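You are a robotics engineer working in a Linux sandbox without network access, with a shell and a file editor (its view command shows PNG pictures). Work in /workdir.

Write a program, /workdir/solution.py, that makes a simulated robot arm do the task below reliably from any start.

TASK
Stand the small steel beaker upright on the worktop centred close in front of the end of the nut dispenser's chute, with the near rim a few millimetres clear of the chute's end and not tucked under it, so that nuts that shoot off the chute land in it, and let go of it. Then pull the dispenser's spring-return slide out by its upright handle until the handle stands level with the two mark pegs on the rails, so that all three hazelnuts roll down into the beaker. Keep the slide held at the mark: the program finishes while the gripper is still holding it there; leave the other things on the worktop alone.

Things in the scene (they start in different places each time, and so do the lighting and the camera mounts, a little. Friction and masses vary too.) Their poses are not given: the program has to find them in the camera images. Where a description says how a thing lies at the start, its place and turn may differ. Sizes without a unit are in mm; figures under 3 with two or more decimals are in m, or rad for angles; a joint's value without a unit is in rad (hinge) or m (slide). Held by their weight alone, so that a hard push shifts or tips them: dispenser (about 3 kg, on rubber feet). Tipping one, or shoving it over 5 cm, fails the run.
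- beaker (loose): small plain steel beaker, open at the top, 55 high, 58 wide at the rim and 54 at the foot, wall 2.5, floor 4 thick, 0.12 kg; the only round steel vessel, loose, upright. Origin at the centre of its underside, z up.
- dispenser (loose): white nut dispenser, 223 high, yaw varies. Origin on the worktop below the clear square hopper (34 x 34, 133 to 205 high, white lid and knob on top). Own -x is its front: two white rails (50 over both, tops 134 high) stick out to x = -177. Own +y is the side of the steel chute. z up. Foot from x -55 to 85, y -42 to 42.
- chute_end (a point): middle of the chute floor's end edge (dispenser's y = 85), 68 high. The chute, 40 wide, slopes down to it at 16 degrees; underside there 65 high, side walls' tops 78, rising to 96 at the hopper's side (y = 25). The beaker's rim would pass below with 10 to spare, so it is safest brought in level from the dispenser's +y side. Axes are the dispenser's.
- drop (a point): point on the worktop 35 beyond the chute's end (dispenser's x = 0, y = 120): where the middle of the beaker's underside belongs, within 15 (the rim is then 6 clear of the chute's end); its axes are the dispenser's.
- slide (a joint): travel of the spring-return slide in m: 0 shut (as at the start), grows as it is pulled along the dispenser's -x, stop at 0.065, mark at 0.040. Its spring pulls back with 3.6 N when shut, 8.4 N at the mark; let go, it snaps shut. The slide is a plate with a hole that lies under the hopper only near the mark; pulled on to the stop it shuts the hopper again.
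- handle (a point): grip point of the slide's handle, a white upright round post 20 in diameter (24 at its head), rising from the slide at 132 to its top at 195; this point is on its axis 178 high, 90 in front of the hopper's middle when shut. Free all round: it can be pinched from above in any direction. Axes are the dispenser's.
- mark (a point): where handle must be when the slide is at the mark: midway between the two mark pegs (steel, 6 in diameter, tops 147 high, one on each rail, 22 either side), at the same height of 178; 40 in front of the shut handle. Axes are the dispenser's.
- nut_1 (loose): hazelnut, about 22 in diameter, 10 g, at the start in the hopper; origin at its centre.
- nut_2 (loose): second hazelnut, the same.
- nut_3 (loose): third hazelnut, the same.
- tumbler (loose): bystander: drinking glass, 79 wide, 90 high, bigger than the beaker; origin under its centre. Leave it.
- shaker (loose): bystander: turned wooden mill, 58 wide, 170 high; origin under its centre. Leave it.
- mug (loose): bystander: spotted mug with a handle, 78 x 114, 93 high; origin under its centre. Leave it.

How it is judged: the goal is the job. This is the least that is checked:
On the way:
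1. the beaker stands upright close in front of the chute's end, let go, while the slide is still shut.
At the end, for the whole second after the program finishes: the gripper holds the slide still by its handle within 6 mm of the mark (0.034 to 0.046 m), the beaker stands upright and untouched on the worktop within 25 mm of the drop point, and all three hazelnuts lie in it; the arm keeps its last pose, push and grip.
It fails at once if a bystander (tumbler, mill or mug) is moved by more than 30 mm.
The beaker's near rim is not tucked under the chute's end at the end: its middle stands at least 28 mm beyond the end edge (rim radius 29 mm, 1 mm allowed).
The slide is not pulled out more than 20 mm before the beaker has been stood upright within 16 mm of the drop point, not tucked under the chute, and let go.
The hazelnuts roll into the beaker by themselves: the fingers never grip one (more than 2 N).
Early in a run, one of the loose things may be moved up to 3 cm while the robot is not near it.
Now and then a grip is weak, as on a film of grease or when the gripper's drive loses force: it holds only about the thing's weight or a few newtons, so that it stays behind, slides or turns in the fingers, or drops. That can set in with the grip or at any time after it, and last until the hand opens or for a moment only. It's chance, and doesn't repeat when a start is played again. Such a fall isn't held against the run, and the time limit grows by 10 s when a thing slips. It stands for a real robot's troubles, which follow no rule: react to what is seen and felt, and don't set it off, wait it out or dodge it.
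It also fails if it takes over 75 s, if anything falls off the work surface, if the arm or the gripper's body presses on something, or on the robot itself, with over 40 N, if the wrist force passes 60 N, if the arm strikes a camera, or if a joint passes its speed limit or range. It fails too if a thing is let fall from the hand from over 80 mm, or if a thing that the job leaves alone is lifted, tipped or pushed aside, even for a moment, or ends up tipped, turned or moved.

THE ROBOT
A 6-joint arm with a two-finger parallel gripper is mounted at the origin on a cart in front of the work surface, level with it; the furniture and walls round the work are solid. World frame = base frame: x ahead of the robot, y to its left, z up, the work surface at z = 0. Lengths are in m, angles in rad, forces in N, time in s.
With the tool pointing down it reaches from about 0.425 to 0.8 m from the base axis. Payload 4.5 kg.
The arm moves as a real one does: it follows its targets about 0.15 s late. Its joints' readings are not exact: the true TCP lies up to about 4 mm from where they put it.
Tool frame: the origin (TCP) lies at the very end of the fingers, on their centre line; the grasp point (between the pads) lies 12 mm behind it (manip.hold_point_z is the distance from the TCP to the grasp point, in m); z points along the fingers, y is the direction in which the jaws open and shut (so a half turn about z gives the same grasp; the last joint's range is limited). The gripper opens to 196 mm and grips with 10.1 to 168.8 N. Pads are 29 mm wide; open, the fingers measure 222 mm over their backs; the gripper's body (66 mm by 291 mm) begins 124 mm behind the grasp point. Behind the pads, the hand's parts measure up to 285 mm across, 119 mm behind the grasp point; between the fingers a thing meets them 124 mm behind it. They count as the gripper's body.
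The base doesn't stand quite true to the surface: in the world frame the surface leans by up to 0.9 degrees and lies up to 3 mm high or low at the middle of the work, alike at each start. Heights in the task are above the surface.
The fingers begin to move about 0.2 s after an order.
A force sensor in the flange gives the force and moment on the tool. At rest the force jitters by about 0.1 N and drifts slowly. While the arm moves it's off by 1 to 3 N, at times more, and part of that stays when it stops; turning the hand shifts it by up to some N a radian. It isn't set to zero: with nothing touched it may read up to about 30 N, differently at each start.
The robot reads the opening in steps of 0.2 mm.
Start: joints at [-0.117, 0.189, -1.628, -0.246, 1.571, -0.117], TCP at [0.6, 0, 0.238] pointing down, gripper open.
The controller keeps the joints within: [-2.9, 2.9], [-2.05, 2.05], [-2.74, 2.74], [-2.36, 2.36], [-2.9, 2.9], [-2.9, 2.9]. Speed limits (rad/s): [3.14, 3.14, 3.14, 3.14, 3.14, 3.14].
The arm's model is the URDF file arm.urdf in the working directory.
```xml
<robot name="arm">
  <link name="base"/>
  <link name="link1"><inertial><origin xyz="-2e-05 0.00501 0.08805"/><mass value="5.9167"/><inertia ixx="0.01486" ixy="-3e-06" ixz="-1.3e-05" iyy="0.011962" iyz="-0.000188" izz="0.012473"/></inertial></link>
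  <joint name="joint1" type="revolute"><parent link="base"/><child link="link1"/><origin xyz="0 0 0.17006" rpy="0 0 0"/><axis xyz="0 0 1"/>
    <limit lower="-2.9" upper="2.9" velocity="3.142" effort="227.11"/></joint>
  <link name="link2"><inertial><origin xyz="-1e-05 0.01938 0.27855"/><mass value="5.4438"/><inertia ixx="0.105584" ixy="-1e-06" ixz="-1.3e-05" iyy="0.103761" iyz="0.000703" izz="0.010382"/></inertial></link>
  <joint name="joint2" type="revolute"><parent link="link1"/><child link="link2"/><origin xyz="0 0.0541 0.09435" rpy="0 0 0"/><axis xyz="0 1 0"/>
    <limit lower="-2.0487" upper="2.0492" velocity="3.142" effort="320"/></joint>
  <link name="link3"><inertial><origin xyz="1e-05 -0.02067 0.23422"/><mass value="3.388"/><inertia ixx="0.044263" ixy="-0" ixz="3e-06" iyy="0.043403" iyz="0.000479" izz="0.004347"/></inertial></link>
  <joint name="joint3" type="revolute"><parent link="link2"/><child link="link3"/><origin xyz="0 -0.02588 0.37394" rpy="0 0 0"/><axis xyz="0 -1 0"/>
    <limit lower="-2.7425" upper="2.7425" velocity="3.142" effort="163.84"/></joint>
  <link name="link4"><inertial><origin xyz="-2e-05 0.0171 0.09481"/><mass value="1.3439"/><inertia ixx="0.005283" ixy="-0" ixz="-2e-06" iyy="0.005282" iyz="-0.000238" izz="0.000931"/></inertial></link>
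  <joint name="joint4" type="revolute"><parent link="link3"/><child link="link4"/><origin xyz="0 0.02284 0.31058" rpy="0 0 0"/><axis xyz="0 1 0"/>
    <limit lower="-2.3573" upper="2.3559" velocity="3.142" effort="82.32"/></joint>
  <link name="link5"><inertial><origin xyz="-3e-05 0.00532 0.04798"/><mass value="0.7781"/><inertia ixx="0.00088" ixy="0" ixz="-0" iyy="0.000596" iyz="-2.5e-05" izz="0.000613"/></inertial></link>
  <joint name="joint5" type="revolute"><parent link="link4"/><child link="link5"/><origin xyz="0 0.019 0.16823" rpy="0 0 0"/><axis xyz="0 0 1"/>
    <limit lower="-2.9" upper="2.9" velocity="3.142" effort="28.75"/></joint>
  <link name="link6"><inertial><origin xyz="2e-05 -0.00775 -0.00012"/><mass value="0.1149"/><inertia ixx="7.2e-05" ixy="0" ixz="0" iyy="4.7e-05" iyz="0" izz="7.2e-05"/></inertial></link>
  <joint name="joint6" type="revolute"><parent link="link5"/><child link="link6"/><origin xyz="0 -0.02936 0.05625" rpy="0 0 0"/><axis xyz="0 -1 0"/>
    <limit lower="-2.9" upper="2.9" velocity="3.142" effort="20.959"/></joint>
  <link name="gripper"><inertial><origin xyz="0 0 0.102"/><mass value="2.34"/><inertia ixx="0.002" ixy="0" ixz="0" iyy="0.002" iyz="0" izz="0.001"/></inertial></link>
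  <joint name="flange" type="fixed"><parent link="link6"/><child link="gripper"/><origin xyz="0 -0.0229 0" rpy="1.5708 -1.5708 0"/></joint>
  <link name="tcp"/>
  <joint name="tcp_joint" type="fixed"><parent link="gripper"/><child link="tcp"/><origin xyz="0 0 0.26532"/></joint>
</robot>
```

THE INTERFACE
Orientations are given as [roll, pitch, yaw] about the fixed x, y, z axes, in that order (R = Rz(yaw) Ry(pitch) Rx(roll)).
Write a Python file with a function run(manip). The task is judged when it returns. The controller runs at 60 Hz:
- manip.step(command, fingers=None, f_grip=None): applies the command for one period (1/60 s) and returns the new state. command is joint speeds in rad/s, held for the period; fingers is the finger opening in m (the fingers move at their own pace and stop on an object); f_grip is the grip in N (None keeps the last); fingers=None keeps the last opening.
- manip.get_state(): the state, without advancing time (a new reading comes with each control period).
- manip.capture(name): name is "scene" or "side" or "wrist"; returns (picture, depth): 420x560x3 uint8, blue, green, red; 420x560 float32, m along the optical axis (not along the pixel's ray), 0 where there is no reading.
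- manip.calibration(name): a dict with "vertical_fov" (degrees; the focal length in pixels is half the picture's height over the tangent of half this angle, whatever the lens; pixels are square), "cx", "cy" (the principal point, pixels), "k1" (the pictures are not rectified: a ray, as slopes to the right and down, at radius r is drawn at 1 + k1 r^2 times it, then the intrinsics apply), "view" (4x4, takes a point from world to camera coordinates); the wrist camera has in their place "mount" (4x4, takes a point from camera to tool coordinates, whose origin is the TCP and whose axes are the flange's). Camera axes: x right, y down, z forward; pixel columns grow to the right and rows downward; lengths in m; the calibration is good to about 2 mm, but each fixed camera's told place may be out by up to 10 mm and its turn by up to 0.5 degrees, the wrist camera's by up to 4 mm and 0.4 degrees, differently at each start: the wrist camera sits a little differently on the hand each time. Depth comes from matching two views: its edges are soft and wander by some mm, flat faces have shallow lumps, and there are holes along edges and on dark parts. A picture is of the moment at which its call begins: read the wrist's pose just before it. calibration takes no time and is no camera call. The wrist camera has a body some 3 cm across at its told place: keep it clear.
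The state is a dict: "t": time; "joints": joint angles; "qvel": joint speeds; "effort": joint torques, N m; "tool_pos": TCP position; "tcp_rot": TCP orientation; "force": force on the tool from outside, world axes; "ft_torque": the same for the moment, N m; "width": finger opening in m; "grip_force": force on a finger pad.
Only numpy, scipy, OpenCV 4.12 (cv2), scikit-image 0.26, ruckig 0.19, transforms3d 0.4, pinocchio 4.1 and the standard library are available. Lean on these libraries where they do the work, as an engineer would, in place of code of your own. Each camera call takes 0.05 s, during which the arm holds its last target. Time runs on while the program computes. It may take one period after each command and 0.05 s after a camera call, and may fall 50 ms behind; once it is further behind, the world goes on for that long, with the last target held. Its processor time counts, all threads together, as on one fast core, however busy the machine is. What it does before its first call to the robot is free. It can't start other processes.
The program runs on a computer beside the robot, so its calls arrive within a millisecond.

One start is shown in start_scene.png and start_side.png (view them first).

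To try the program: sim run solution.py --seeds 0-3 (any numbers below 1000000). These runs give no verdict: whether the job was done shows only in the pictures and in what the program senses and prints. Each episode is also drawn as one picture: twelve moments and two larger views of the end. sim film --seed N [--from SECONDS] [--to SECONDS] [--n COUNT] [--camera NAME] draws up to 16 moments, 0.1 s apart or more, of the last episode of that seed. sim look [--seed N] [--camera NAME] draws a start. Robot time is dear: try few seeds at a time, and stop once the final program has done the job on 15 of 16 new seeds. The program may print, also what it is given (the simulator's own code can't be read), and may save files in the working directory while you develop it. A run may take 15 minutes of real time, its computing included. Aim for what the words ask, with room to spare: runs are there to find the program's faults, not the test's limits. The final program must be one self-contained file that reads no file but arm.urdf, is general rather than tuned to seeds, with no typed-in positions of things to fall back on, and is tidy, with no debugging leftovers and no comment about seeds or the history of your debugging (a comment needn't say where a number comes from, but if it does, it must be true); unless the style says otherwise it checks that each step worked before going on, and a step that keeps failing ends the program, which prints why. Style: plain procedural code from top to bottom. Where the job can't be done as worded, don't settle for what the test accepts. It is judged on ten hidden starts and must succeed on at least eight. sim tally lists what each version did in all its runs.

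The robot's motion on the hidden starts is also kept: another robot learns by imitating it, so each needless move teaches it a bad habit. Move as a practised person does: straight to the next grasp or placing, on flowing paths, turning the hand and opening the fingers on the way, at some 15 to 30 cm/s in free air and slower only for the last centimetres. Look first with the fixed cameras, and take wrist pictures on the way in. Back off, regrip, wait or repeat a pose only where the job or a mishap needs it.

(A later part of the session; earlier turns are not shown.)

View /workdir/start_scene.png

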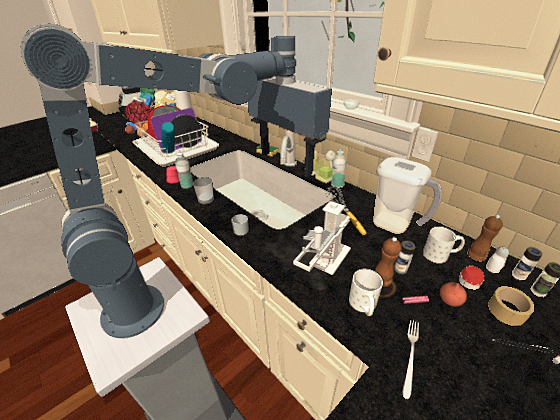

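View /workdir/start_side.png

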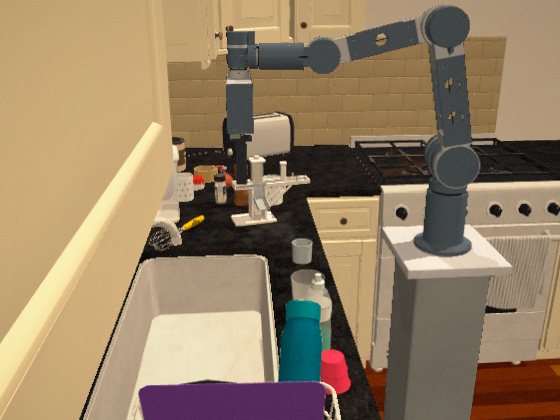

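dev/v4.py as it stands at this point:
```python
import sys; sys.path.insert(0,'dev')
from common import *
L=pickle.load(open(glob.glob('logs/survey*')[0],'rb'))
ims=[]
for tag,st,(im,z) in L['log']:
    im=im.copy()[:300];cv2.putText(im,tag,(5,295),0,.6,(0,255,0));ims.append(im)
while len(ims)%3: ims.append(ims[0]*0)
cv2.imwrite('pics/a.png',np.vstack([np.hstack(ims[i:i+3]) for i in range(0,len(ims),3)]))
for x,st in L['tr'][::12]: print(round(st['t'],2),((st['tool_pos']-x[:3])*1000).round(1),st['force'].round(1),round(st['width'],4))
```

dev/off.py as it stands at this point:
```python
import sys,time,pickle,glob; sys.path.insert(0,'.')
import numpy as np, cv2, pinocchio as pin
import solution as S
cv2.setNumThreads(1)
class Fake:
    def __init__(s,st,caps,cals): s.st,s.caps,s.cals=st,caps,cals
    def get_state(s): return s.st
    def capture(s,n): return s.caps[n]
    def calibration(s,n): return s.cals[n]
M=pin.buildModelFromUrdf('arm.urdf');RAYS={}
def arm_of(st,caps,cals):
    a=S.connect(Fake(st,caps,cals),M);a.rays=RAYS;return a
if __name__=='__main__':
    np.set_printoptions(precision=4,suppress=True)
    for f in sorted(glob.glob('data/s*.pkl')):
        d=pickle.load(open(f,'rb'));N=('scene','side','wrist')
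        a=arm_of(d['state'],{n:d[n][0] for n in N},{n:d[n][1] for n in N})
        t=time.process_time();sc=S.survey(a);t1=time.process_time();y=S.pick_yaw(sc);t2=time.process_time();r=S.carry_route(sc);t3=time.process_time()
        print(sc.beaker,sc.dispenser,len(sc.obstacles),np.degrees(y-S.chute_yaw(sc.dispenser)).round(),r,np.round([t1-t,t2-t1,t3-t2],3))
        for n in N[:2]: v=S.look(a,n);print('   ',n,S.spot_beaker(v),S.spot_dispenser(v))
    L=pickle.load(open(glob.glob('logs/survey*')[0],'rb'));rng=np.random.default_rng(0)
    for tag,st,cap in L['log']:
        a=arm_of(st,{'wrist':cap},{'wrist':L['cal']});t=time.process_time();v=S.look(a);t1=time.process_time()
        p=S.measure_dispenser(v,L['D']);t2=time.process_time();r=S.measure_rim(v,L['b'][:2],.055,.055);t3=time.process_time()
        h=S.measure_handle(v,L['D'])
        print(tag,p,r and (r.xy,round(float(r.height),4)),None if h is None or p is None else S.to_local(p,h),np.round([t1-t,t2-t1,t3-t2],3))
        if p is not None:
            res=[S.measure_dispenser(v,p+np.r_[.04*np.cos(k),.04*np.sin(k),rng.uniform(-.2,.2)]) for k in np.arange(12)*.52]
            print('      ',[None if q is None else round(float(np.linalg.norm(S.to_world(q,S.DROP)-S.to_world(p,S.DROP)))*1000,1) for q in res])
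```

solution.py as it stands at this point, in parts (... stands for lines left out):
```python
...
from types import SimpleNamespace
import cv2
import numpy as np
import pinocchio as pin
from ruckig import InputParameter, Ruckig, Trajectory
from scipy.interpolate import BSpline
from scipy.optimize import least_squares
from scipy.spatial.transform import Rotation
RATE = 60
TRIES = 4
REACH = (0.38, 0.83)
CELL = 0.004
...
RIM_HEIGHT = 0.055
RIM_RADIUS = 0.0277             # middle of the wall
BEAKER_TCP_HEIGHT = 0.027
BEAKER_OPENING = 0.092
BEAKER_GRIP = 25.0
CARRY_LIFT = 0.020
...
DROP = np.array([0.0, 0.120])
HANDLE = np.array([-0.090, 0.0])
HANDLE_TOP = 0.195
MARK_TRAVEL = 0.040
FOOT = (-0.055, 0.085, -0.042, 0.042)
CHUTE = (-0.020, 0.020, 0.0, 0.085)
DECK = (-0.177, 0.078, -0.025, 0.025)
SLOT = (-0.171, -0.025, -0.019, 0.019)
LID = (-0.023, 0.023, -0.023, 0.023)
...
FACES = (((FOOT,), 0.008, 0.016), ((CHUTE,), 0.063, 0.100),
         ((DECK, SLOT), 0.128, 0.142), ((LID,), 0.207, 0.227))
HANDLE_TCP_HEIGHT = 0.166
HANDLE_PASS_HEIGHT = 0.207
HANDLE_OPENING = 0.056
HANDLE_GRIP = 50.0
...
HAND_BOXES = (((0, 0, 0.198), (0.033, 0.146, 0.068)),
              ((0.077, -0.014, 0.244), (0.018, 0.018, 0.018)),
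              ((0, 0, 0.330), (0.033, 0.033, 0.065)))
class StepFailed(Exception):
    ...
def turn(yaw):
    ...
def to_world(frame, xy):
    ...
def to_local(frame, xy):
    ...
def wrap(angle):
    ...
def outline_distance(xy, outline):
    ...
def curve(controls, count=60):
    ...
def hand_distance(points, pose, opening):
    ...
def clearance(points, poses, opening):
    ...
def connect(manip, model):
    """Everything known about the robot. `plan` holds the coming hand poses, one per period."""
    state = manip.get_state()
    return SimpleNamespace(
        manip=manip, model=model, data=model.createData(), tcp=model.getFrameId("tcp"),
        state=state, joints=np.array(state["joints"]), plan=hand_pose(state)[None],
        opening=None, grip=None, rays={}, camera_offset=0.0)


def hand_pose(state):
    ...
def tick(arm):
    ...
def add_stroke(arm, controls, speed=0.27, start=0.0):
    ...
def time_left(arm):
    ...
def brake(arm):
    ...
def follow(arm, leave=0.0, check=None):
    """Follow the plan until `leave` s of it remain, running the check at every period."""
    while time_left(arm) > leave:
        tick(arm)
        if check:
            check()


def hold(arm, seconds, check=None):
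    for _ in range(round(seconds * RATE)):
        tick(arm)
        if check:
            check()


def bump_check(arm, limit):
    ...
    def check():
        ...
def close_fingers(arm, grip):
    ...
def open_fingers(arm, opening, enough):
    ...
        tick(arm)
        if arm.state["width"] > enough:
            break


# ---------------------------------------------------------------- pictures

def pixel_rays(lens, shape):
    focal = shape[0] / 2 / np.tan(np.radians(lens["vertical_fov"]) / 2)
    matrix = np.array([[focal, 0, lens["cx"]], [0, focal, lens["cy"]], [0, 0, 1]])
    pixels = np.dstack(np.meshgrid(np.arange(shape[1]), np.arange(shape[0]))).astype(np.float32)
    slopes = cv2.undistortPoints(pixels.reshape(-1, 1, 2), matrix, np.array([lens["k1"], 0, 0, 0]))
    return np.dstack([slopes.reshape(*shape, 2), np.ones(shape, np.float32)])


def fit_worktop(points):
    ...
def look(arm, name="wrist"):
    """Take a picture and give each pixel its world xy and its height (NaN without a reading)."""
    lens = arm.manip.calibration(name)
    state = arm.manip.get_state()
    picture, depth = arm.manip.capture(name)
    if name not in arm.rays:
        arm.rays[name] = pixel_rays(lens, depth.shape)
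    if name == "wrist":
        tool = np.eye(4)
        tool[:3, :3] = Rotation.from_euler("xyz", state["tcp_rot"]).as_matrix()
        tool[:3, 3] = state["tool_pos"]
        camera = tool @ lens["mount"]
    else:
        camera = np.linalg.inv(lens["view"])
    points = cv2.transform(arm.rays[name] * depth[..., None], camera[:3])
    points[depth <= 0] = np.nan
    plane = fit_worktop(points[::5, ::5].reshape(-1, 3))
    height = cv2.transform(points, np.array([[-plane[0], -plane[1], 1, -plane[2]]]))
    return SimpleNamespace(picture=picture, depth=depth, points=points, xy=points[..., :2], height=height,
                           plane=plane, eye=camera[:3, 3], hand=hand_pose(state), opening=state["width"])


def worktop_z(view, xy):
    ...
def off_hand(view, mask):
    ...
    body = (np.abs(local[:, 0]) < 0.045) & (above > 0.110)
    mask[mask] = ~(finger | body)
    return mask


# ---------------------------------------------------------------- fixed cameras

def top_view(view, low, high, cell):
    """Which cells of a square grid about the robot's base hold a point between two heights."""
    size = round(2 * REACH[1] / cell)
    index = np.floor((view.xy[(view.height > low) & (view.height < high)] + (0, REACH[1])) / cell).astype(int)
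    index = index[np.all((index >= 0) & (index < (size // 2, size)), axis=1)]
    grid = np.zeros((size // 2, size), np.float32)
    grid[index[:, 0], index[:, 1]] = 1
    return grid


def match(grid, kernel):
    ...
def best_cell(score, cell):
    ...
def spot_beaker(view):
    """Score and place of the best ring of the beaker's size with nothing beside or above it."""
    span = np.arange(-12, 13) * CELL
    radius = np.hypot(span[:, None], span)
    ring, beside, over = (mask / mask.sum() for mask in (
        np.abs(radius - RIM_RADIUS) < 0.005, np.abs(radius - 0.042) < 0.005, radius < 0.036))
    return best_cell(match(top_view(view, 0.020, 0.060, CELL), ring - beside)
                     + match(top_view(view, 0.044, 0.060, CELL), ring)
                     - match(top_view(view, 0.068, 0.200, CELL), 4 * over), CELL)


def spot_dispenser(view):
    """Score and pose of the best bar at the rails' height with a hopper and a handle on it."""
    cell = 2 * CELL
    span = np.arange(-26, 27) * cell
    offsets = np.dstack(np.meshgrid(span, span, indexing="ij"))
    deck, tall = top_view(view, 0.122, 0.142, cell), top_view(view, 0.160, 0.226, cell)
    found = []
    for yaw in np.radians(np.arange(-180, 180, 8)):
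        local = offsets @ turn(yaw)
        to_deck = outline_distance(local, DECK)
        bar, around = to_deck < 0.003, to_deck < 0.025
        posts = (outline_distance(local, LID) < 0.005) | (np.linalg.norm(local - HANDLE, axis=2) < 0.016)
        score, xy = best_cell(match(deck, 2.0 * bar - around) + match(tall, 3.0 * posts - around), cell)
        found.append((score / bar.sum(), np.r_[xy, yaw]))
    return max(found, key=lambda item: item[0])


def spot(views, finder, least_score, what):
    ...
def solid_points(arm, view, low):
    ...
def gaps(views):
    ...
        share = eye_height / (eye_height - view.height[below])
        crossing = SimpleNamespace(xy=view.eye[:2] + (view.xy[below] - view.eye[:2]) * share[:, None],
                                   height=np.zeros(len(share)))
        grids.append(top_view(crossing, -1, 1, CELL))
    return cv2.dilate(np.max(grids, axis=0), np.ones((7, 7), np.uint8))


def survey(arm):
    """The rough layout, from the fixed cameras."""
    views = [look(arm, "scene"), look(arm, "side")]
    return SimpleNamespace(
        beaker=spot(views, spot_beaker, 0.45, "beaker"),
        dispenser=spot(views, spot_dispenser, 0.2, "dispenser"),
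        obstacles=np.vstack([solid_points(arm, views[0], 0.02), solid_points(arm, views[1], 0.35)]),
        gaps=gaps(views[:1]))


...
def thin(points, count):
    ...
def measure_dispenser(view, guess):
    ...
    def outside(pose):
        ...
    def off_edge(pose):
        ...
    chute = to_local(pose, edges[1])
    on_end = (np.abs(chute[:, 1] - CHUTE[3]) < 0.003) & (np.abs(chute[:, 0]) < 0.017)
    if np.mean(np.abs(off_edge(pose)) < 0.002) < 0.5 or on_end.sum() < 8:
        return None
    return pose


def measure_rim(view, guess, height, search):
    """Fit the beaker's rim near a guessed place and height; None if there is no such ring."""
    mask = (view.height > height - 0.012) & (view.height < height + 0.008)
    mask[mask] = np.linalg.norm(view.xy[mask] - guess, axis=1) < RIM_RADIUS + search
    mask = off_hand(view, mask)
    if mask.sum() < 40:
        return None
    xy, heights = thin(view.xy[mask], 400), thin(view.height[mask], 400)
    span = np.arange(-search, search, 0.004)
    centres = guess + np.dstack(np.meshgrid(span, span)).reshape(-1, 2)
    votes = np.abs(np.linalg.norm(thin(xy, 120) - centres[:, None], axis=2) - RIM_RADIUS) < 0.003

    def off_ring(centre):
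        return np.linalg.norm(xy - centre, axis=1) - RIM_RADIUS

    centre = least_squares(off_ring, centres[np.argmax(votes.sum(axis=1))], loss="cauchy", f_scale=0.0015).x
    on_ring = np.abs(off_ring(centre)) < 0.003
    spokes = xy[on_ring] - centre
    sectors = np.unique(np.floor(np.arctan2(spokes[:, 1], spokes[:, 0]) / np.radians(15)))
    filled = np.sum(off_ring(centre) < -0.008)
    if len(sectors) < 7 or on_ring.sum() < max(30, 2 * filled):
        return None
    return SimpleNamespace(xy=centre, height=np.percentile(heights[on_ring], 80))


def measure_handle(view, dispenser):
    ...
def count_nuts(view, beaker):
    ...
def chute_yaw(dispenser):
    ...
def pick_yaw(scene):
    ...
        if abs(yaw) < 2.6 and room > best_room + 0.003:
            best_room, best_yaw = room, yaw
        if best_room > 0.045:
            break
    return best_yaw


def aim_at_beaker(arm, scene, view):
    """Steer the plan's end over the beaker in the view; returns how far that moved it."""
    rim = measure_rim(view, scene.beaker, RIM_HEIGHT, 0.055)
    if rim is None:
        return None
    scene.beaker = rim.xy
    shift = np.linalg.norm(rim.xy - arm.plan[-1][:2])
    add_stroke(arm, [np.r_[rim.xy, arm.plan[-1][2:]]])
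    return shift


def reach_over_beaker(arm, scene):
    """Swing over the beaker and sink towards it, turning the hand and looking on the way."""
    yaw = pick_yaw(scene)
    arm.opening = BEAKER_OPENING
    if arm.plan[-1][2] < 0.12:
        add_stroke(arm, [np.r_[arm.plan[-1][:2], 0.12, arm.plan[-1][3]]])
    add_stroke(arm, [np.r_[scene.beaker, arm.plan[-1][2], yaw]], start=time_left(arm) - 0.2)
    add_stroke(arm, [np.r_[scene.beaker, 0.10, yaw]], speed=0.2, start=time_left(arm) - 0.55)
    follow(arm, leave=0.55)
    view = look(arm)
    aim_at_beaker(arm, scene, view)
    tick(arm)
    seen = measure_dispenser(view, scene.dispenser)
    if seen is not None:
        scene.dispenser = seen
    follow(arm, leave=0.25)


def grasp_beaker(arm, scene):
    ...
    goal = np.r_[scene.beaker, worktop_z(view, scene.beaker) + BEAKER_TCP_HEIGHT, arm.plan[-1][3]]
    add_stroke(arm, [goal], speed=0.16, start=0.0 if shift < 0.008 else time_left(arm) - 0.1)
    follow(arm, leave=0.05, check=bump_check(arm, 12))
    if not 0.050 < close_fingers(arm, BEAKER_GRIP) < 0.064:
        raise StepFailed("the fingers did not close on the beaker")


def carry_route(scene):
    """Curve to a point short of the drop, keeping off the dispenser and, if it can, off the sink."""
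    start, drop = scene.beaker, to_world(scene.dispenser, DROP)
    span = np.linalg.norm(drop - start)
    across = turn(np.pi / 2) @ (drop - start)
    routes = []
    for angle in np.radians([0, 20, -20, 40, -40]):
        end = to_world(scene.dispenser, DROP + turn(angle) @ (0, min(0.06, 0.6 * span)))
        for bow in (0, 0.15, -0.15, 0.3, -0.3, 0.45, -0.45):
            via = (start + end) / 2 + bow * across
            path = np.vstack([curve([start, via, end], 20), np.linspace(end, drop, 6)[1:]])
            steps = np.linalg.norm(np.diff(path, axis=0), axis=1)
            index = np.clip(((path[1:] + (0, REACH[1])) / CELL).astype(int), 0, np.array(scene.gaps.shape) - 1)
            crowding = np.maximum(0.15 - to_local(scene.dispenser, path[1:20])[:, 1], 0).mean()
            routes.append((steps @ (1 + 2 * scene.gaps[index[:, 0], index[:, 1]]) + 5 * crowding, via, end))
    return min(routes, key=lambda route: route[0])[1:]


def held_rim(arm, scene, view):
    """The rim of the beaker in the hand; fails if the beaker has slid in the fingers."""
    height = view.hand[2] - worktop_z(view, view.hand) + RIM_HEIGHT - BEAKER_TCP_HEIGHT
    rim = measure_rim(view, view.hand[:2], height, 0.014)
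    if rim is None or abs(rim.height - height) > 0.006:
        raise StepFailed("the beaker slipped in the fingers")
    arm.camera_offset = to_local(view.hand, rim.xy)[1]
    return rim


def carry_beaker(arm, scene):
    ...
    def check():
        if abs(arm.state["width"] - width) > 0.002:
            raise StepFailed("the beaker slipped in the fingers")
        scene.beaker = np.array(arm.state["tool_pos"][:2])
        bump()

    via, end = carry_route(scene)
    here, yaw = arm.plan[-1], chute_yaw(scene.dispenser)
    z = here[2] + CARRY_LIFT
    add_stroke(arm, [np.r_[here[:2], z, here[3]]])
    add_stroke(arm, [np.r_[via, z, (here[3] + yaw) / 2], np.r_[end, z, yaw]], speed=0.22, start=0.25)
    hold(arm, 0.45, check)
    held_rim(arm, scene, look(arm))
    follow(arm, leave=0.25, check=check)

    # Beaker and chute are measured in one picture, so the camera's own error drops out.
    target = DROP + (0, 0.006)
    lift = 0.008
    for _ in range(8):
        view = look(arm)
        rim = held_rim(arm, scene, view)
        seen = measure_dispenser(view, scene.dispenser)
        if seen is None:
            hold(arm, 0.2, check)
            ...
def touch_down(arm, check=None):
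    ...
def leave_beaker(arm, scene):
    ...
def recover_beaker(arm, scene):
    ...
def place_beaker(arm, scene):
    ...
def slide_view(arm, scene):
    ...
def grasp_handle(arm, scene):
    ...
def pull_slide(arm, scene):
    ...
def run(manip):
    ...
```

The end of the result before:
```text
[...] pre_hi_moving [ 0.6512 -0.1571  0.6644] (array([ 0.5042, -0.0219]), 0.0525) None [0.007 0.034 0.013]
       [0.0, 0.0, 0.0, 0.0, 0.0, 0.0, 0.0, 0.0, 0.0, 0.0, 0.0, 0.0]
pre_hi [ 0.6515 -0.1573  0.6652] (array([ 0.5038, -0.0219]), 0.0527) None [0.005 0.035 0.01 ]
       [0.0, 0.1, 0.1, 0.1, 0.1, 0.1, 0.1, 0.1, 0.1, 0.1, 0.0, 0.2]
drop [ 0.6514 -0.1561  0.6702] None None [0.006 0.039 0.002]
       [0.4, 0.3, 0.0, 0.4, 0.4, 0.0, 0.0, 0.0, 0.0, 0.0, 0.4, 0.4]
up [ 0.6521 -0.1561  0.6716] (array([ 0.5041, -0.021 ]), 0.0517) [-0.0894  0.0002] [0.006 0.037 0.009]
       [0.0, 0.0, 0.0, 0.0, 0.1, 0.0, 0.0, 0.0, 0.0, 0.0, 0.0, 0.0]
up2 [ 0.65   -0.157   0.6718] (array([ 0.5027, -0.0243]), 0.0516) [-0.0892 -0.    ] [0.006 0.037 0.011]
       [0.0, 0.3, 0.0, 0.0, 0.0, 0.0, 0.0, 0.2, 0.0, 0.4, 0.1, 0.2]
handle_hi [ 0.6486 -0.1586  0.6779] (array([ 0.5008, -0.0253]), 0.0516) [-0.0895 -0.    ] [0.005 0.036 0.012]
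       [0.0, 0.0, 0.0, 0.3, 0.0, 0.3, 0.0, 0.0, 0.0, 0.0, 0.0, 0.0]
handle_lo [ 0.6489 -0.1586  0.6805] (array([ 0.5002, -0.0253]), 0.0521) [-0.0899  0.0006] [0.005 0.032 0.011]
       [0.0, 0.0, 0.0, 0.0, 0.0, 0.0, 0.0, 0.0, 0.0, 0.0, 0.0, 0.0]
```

```bash
cd /workdir; python - <<'E'
s=open('solution.py').read()
def rep(a,b):
    global s
    assert s.count(a)==1,a
    s=s.replace(a,b)
rep('''    state = manip.get_state()
    return SimpleNamespace(
''','''    rays = {name: pixel_rays(manip.calibration(name)) for name in ("scene", "side", "wrist")}
    state = manip.get_state()
    return SimpleNamespace(
''')
rep("rays={}","rays=rays")
rep('''def pixel_rays(lens, shape):
''','''def pixel_rays(lens, shape=(420, 560)):
''')
rep('''    if name not in arm.rays:
        arm.rays[name] = pixel_rays(lens, depth.shape)
''','')
rep('''    return best_cell(match(top_view(view, 0.020, 0.060, CELL), ring - beside)
                     + match(top_view(view, 0.044, 0.060, CELL), ring)
                     - match(top_view(view, 0.068, 0.200, CELL), 4 * over), CELL)''',
'''    grey = cv2.cvtColor(view.picture, cv2.COLOR_BGR2HSV)[..., 1] < 130
    wall, rim, higher = (top_view(view.xy[shown & (view.height > low) & (view.height < high)], CELL)
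                         for shown, low, high in ((True, 0.020, 0.060), (grey, 0.044, 0.060), (True, 0.068, 0.200)))
    return best_cell(match(wall, ring - beside) + match(rim, ring) - match(higher, 4 * over), CELL)''')
rep('''def top_view(view, low, high, cell):
    """Which cells of a square grid about the robot's base hold a point between two heights."""''','''def top_view(xy, cell):
    """Which cells of a grid over the ground in front of the robot hold a point."""''')
rep("view.xy[(view.height > low) & (view.height < high)] + (0, REACH[1])","xy + (0, REACH[1])")
rep("deck, tall = top_view(view, 0.122, 0.142, cell), top_view(view, 0.160, 0.226, cell)","""deck, tall = (top_view(view.xy[(view.height > low) & (view.height < high)], cell)
                  for low, high in ((0.122, 0.142), (0.160, 0.226)))""")
a=s.index("def gaps(");b=s.index("def survey")
s=s[:a]+'''def gaps(view):
    """Grid, laid out as in top_view, of where the camera sees through the worktop's plane."""
    below = view.height < -0.03
    eye_height = view.eye[2] - worktop_z(view, view.eye)
    share = eye_height / (eye_height - view.height[below])
    crossings = view.eye[:2] + (view.xy[below] - view.eye[:2]) * share[:, None]
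    return cv2.dilate(top_view(crossings, CELL), np.ones((7, 7), np.uint8))


'''+s[b:]
rep("gaps(views[:1])","gaps(views[0])")
a=s.index("def aim_at_beaker");b=s.index("def carry_route")
s=s[:a]+'''def descend_to_beaker(arm, scene, view, z):
    """Steer the hand over the beaker in the view and down to z; False if it does not show."""
    rim = measure_rim(view, scene.beaker, RIM_HEIGHT, 0.055)
    if rim is None:
        return False
    scene.beaker = rim.xy
    yaw = arm.plan[-1][3]
    sidestep = np.linalg.norm(rim.xy - arm.plan[-1][:2]) > 0.008 and arm.plan[0][2] < 0.12
    if sidestep:
        brake(arm)
    add_stroke(arm, [np.r_[rim.xy, arm.plan[-1][2], yaw]])
    add_stroke(arm, [np.r_[rim.xy, z, yaw]], speed=0.16, start=time_left(arm) - 0.1 if sidestep else 0)
    return True


def reach_over_beaker(arm, scene):
    """Swing over the beaker and sink towards it, turning the hand and looking on the way."""
    yaw = pick_yaw(scene)
    arm.opening = BEAKER_OPENING
    if arm.plan[-1][2] < 0.12:
        add_stroke(arm, [np.r_[arm.plan[-1][:2], 0.12, arm.plan[-1][3]]])
    add_stroke(arm, [np.r_[scene.beaker, arm.plan[-1][2], yaw]], start=time_left(arm) - 0.2)
    sink = max(time_left(arm) - (0.5 if arm.plan[-1][2] > 0.2 else 0.1), 0)
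    add_stroke(arm, [np.r_[scene.beaker, 0.05, yaw]], speed=0.2, start=sink)
    bump = bump_check(arm, 15)
    follow_down(arm, 0.17, bump)
    view = look(arm)
    descend_to_beaker(arm, scene, view, arm.plan[-1][2])
    tick(arm)
    update_dispenser(scene, view)
    follow_down(arm, 0.10, bump)


def grasp_beaker(arm, scene):
    view = look(arm)
    if not descend_to_beaker(arm, scene, view, worktop_z(view, scene.beaker) + BEAKER_TCP_HEIGHT):
        raise StepFailed("the beaker is not standing where it was last seen")
    follow(arm, leave=0.1, check=bump_check(arm, 12))
    if not 0.050 < close_fingers(arm, BEAKER_GRIP) < 0.064:
        raise StepFailed("the fingers did not close on the beaker")


'''+s[b:]
rep('''def hold(arm''','''def follow_down(arm, z, check):
    """Follow the plan until it has sunk to z."""
    follow(arm, leave=np.sum(arm.plan[1:, 2] < z) / RATE, check=check)


def hold(arm''')
rep('''def measure_rim(''','''def update_dispenser(scene, view):
    """Take the dispenser's pose from the view; False if it does not show well enough."""
    pose = measure_dispenser(view, scene.dispenser)
    if pose is not None:
        scene.dispenser = pose
    return pose is not None


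def measure_rim(''')
rep('''        seen = measure_dispenser(view, scene.dispenser)
        if seen is None:
            hold(arm, 0.2, check)
            continue
        scene.dispenser = seen
        yaw = chute_yaw(seen)
        xy = to_world(seen, target)''','''        if not update_dispenser(scene, view):
            hold(arm, 0.2, check)
            continue
        yaw = chute_yaw(scene.dispenser)
        xy = to_world(scene.dispenser, target)''')
s=s.replace('''    seen = measure_dispenser(view, scene.dispenser)
    if seen is not None:
        scene.dispenser = seen
''','''    update_dispenser(scene, view)
''')
rep("abs(rim.height - height) > 0.006","not -0.008 < rim.height - height < 0.004")
open('solution.py','w').write(s)
E
cat > dev/wrap.txt <<'E'


_run = run
def run(manip):
    import pickle, os, sys, time
    L=dict(steps=[],pics=[],cal={n:manip.calibration(n) for n in ('scene','side','wrist')})
    def step(c,f=None,g=None):
        st=manip.step(c,f,g);L['steps'].append((np.array(c),f,g,st,sys._getframe(2).f_code.co_name+'/'+sys._getframe(3).f_code.co_name));return st
    def capture(n):
        st=manip.get_state();r=manip.capture(n);L['pics'].append((n,sys._getframe(2).f_code.co_name,st,r));return r
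    try: _run(SimpleNamespace(step=step,capture=capture,get_state=manip.get_state,calibration=manip.calibration))
    finally:
        name=f'/workdir/logs/r{os.getpid()}.pkl';print(name);pickle.dump(L,open(name,'wb'))
E
cat > dev/go.sh <<'E'
cd /workdir; cat solution.py dev/wrap.txt > dev/try.py; sim run dev/try.py --seeds $1
E
cat > dev/show.py <<'E'
import sys,pickle,numpy as np,cv2
np.set_printoptions(precision=1,suppress=True,linewidth=200)
L=pickle.load(open(sys.argv[1],'rb'));n=int(sys.argv[2]) if len(sys.argv)>2 else 6
t0=float(sys.argv[3]) if len(sys.argv)>3 else 0
pt=None
for i,(c,f,g,st,w) in enumerate(L['steps']):
    if n and i%n==0 and st['t']>t0:
        v=0 if pt is None else np.linalg.norm(st['tool_pos']-pt['tool_pos'])/(st['t']-pt['t'])
        print(f"{st['t']:.2f}",st['tool_pos']*1000,f"{np.degrees(st['tcp_rot'][2]):.0f} v{v*100:.0f}",st['force'],f"w{st['width']*1000:.1f} g{st['grip_force']:.1f}",w)
    pt=st
ims=[]
for nm,tag,st,(im,z) in L['pics']:
    if nm=='wrist':
        im=im[:300,:480].copy();cv2.putText(im,f"{tag} {st['t']:.2f}",(5,295),0,.6,(0,255,0));ims.append(im)
ims=ims[:20]
while len(ims)%4: ims.append(ims[0]*0)
cv2.imwrite('pics/a.png',np.vstack([np.hstack(ims[i:i+4]) for i in range(0,len(ims),4)]))
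E
sed -i 's/a=S.connect(Fake(st,caps,cals),M);a.rays=RAYS;return a/a=S.connect(Fake(st,caps,cals),M);return a/; s/return s.cals\[n\]/return s.cals.get(n,s.cals["wrist"])/' dev/off.py
sh dev/go.sh 1; python dev/show.py $(ls -t logs/r* | head -1)
```

View /workdir/pics/a.png

```text
seed 1: ran (12.84 s, 0.89 s of it while the program computed)
  peaks (forces smoothed over 0.04 s; joint_speed as a share of its limit): {'wrist_N': 8.93, 'joint_speed': 0.63}
  printed:
    beaker stands -0.1 mm across and -1.4 mm out from the drop point
    0.033143072140048094
    0.0336061737348797
    0.03307998887636425
    0.033223675466367536
    0.032911542912999484
    0.03258834807609638
    0.03319155651626905
    0.03293190616633819
    /workdir/logs/r1496.pkl
seed 1 drawn, picture: /workdir/pics/film_9_1.png
1 run
0.96 [599.6   0.1 237.7] -0 v0 [ 0.4 -4.  -1.8] w196.6 g0.0 follow/follow_down
1.06 [599.6   0.1 237.6] -0 v0 [ 0.8 -4.8 -1.8] w196.6 g0.0 follow/follow_down
1.16 [598.4   0.1 237.5] -1 v2 [ 1.  -4.3 -2.6] w195.6 g0.0 follow/follow_down
1.26 [593.5  -0.5 237.7] -3 v7 [ 2.3 -3.1 -2.1] w179.5 g0.0 follow/follow_down
1.36 [583.5  -2.  237.8] -8 v12 [ 2.4 -3.9 -1.2] w157.9 g0.0 follow/follow_down
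1.46 [568.5  -4.1 237.9] -15 v17 [ 1.6 -2.6 -3.2] w135.8 g0.0 follow/follow_down
1.56 [550.7  -6.7 238.1] -23 v19 [-1.  -4.5 -1.5] w113.6 g0.0 follow/follow_down
1.66 [532.2  -9.4 237.9] -32 v19 [-2.2 -2.9 -2.4] w95.7 g0.0 follow/follow_down
1.76 [514.8 -11.9 234.3] -41 v18 [-4.3 -5.4 -0. ] w92.4 g0.0 follow/follow_down
1.86 [501.1 -13.9 223.9] -47 v18 [-4.2 -4.1  3.5] w92.1 g0.0 follow/follow_down
1.96 [492.3 -15.1 207.3] -51 v19 [-3.4 -5.  -2.7] w91.9 g0.0 follow/follow_down
2.11 [487.2 -15.7 181.5] -54 v14 [-4.6 -4.2 -2.4] w91.9 g0.0 follow/follow_down
2.21 [487.  -15.7 167.2] -54 v16 [-1.8 -3.6 -0.6] w91.9 g0.0 follow/follow_down
2.31 [485.3 -14.4 148.7] -54 v20 [-2.3 -4.7 -0.2] w91.9 g0.0 follow/follow_down
2.46 [483.3 -12.6 119.2] -54 v20 [-3.5 -5.  -4.1] w91.9 g0.0 follow/grasp_beaker
2.56 [482.8 -12.2 104.8] -54 v14 [-3.4 -3.5 -1.1] w91.9 g0.0 follow/grasp_beaker
2.66 [483.4 -12.3  86.7] -54 v21 [-3.2 -4.9  1.6] w91.9 g0.0 follow/grasp_beaker
2.76 [483.3 -12.3  63.1] -54 v24 [-4.3 -5.4  0.4] w91.9 g0.0 follow/grasp_beaker
2.86 [482.5 -12.2  41.5] -54 v19 [-2.6 -4.3 -4.9] w91.9 g0.0 close_fingers/grasp_beaker
2.96 [481.7 -12.1  29.2] -54 v8 [-4.7 -5.2 -3.3] w91.9 g0.0 close_fingers/grasp_beaker
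3.06 [482.  -12.1  25.5] -54 v2 [-3.2 -5.  -1.8] w89.5 g0.0 close_fingers/grasp_beaker
3.16 [482.4 -12.2  24.7] -54 v0 [-3.2 -5.1 -1.7] w71.4 g0.0 close_fingers/grasp_beaker
3.26 [482.5 -12.1  24.5] -54 v0 [-3.8 -4.7  0.4] w55.7 g24.9 close_fingers/grasp_beaker
3.36 [482.7 -12.1  24.5] -54 v0 [-5.  -4.7  2.7] w55.7 g24.9 hold/carry_beaker
3.46 [482.7 -12.1  24.5] -54 v0 [-2.9 -6.   3.2] w55.7 g24.9 hold/carry_beaker
3.56 [480.6 -11.6  25.6] -54 v4 [-4.1 -4.8 -5.7] w55.7 g25.0 hold/carry_beaker
3.66 [480.9 -11.6  32.4] -54 v8 [-4.  -4.7 -4.4] w55.7 g25.0 hold/carry_beaker
3.76 [482.6 -11.9  39.3] -54 v6 [-4.4 -3.7 -3.6] w55.7 g25.0 hold/carry_beaker
3.91 [490.3 -14.8  43.7] -54 v7 [-6.4 -3.9 -2.6] w55.7 g25.0 follow/carry_beaker
4.06 [505.8 -21.6  44.3] -53 v12 [-1.1 -4.9 -3.1] w55.7 g25.0 follow/carry_beaker
4.16 [514.8 -25.5  44.2] -53 v10 [-3.7 -4.4 -2.6] w55.7 g25.0 follow/carry_beaker
4.26 [524.4 -30.1  43.6] -52 v11 [-3.4 -5.6 -2.5] w55.7 g25.0 follow/carry_beaker
4.36 [534.1 -35.7  42.1] -52 v12 [-2.6 -4.6 -1.9] w55.7 g25.0 follow/carry_beaker
4.46 [543.7 -41.9  39.8] -52 v12 [-3.8 -4.6 -2.3] w55.7 g25.0 follow/carry_beaker
4.56 [553.4 -48.3  37.3] -52 v12 [-2.9 -4.6 -2.3] w55.7 g25.0 follow/carry_beaker
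4.71 [566.3 -57.   33.9] -52 v9 [-1.2 -6.7 -4.1] w55.7 g25.0 touch_down/carry_beaker
4.81 [570.2 -59.7  32.6] -51 v3 [-2.9 -4.7 -2.6] w55.7 g25.0 touch_down/carry_beaker
4.91 [571.7 -61.   31. ] -51 v3 [-3.9 -4.9 -3. ] w55.7 g25.0 touch_down/carry_beaker
5.01 [572.9 -62.1  28.7] -52 v3 [-3.8 -4.7 -2.6] w55.7 g25.0 touch_down/carry_beaker
5.11 [574.2 -63.2  26.3] -52 v3 [-3.2 -4.5 -2.3] w55.7 g25.0 touch_down/carry_beaker
5.21 [575.9 -64.4  24.4] -52 v4 [-3.9 -3.7  6.5] w55.7 g24.9 leave_beaker/place_beaker
5.31 [577.  -65.1  24.5] -52 v0 [-3.4 -3.6  1.3] w55.7 g24.9 open_fingers/leave_beaker
5.41 [576.7 -65.2  24.4] -52 v1 [-3.1 -5.1 -0.9] w56.6 g0.1 open_fingers/leave_beaker
5.51 [576.1 -65.1  24.2] -52 v0 [-3.5 -4.8 -1.7] w72.9 g0.0 hold/leave_beaker
5.61 [576.1 -65.1  24.6] -52 v1 [-3.6 -4.6 -1.9] w89.0 g0.0 hold/leave_beaker
5.71 [575.6 -65.1  26.8] -52 v4 [-3.6 -5.1 -4.6] w91.6 g0.0 hold/leave_beaker
5.81 [575.5 -65.2  35. ] -52 v11 [-3.8 -5.1 -4.7] w91.9 g0.0 hold/leave_beaker
5.91 [575.  -65.9  50.4] -51 v19 [-3.9 -3.2 -4.8] w91.9 g0.0 hold/leave_beaker
6.06 [573.2 -68.8  83.8] -48 v22 [-2.5 -6.   2.5] w91.9 g0.0 follow/grasp_handle
6.16 [570.7 -71.  101.4] -46 v19 [-1.5 -3.9 -4.6] w91.9 g0.0 follow/grasp_handle
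6.26 [566.9 -74.4 122.6] -42 v24 [-1.9 -3.3 -1.4] w89.5 g0.0 follow/grasp_handle
6.36 [562.6 -79.3 145.6] -37 v24 [-2.1 -3.3 -2.6] w71.4 g0.0 follow/grasp_handle
6.46 [558.  -86.4 167.3] -30 v23 [-1.5 -4.3 -2.7] w58.0 g0.0 follow/grasp_handle
6.56 [553.9 -96.5 185.4] -23 v20 [-1.5 -2.5 -0.4] w56.2 g0.0 follow/grasp_handle
6.66 [ 550.9 -109.9  197.9] -14 v18 [-1.6 -5.  -0.9] w56.1 g0.0 follow/grasp_handle
6.76 [ 549.1 -125.7  203.9] -4 v17 [ 0.  -3.9 -0. ] w56.1 g0.0 follow/grasp_handle
6.86 [ 549.8 -142.9  206.2] 6 v18 [ 0.9 -1.4 -1.8] w56.1 g0.0 follow/grasp_handle
6.96 [ 553.5 -160.8  206.7] 15 v19 [-1.7 -1.4 -1.5] w56.1 g0.0 follow/grasp_handle
7.11 [ 564.  -186.2  206.8] 27 v15 [ 2.4 -2.5 -1. ] w56.1 g0.0 follow/grasp_handle
7.21 [ 569.7 -196.7  206.7] 31 v12 [ 0.8 -1.7 -2.7] w56.1 g0.0 follow/grasp_handle
7.31 [ 575.3 -206.7  206.7] 35 v11 [ 1.7 -2.9 -1. ] w56.1 g0.0 follow/grasp_handle
7.41 [ 578.8 -213.4  205.9] 38 v5 [ 2.1 -3.1  0. ] w56.1 g0.0 follow/grasp_handle
7.51 [ 580.4 -216.   201.5] 39 v7 [ 2.2 -2.8  1. ] w56.1 g0.0 follow/grasp_handle
7.61 [ 580.9 -216.6  191.7] 39 v12 [ 2.  -1.5 -1.9] w56.1 g0.0 follow/grasp_handle
7.71 [ 580.7 -216.6  179.9] 39 v12 [ 2.7 -1.6 -1.5] w56.1 g0.0 follow/grasp_handle
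7.81 [ 580.4 -216.5  170.3] 39 v8 [ 2.  -1.1 -2. ] w56.1 g0.0 close_fingers/grasp_handle
7.91 [ 580.4 -216.5  165.8] 39 v2 [ 2.2 -1.8 -2.2] w56.1 g0.0 close_fingers/grasp_handle
8.01 [ 580.6 -216.6  164.8] 39 v0 [ 2.6 -1.7 -1. ] w53.5 g0.0 close_fingers/grasp_handle
8.11 [ 580.7 -216.7  164.6] 39 v0 [ 2.6 -1.8 -1.1] w35.5 g0.0 close_fingers/grasp_handle
8.21 [ 580.7 -216.6  164.4] 39 v0 [-1.2  0.6  4. ] w21.4 g48.1 close_fingers/grasp_handle
8.31 [ 580.7 -216.6  164.4] 39 v0 [-1.6  0.7  4.5] w21.4 g48.0 follow/pull_slide
8.41 [ 580.6 -216.8  164.3] 39 v0 [-0.   2.8  7.3] w21.4 g47.9 follow/pull_slide
8.51 [ 579.3 -217.7  164.3] 39 v4 [5.1 3.9 5. ] w21.4 g48.0 follow/pull_slide
8.61 [ 575.6 -220.7  164.3] 39 v5 [5.  5.3 4.4] w21.4 g48.0 follow/pull_slide
8.71 [ 571.2 -224.2  164.2] 39 v6 [5.9 3.9 3.3] w21.4 g48.0 follow/pull_slide
8.81 [ 566.4 -227.9  163.8] 39 v6 [7.3 3.4 0.9] w21.4 g48.1 follow/pull_slide
8.91 [ 561.5 -231.6  163.5] 39 v6 [ 6.9  2.7 -2.2] w21.4 g48.2 follow/pull_slide
9.01 [ 556.8 -235.2  163.2] 39 v6 [ 8.4  2.9 -3.5] w21.4 g48.2 follow/pull_slide
9.11 [ 553.  -238.2  163. ] 39 v4 [ 8.4  1.8 -3.7] w21.4 g48.3 hold/pull_slide
9.21 [ 551.3 -239.5  163. ] 39 v1 [ 9.2  2.9 -3.2] w21.4 g48.3 hold/pull_slide
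9.31 [ 550.9 -239.8  162.9] 39 v0 [ 9.5  3.6 -4.1] w21.4 g48.3 hold/pull_slide
9.46 [ 550.7 -239.9  162.9] 39 v0 [ 9.   3.4 -4.2] w21.4 g50.3 hold/pull_slide
9.56 [ 550.7 -239.9  162.9] 39 v0 [ 9.2  3.5 -3.5] w21.4 g50.3 hold/pull_slide
9.71 [ 550.7 -239.9  162.9] 39 v0 [ 8.9  3.6 -3.7] w21.4 g50.3 hold/pull_slide
9.81 [ 550.7 -239.9  162.9] 39 v0 [ 8.9  3.5 -3.6] w21.4 g50.3 hold/pull_slide
9.91 [ 550.7 -239.9  162.9] 39 v0 [ 8.9  3.4 -3.6] w21.4 g50.3 hold/pull_slide
10.06 [ 550.7 -239.9  162.9] 39 v0 [ 8.8  3.6 -3.7] w21.4 g50.3 hold/pull_slide
10.16 [ 550.7 -239.9  162.9] 39 v0 [ 8.9  3.3 -3.7] w21.4 g50.3 hold/pull_slide
10.31 [ 550.7 -239.9  162.9] 39 v0 [ 8.7  3.7 -3.7] w21.4 g50.3 hold/pull_slide
10.41 [ 550.7 -239.9  162.9] 39 v0 [ 8.9  3.8 -3.4] w21.4 g50.3 hold/pull_slide
10.51 [ 550.7 -239.9  162.9] 39 v0 [ 9.1  3.7 -3.5] w21.4 g50.3 hold/pull_slide
10.66 [ 550.7 -239.9  162.9] 39 v0 [ 8.9  3.8 -3.4] w21.4 g50.3 hold/pull_slide
10.76 [ 550.7 -239.9  162.9] 39 v0 [ 8.6  3.5 -3.7] w21.4 g50.3 hold/pull_slide
10.91 [ 550.7 -239.9  162.9] 39 v0 [ 9.1  3.5 -3.7] w21.4 g50.3 hold/pull_slide
11.01 [ 550.7 -239.9  162.9] 39 v0 [ 8.8  3.4 -3.8] w21.4 g50.3 hold/pull_slide
11.11 [ 550.7 -239.9  162.9] 39 v0 [ 9.2  3.7 -3.5] w21.4 g50.3 hold/pull_slide
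11.26 [ 550.7 -239.9  162.9] 39 v0 [ 9.1  3.6 -3.5] w21.4 g50.3 hold/pull_slide
11.36 [ 550.7 -239.9  162.9] 39 v0 [ 9.1  3.5 -3.3] w21.4 g50.3 hold/pull_slide
```

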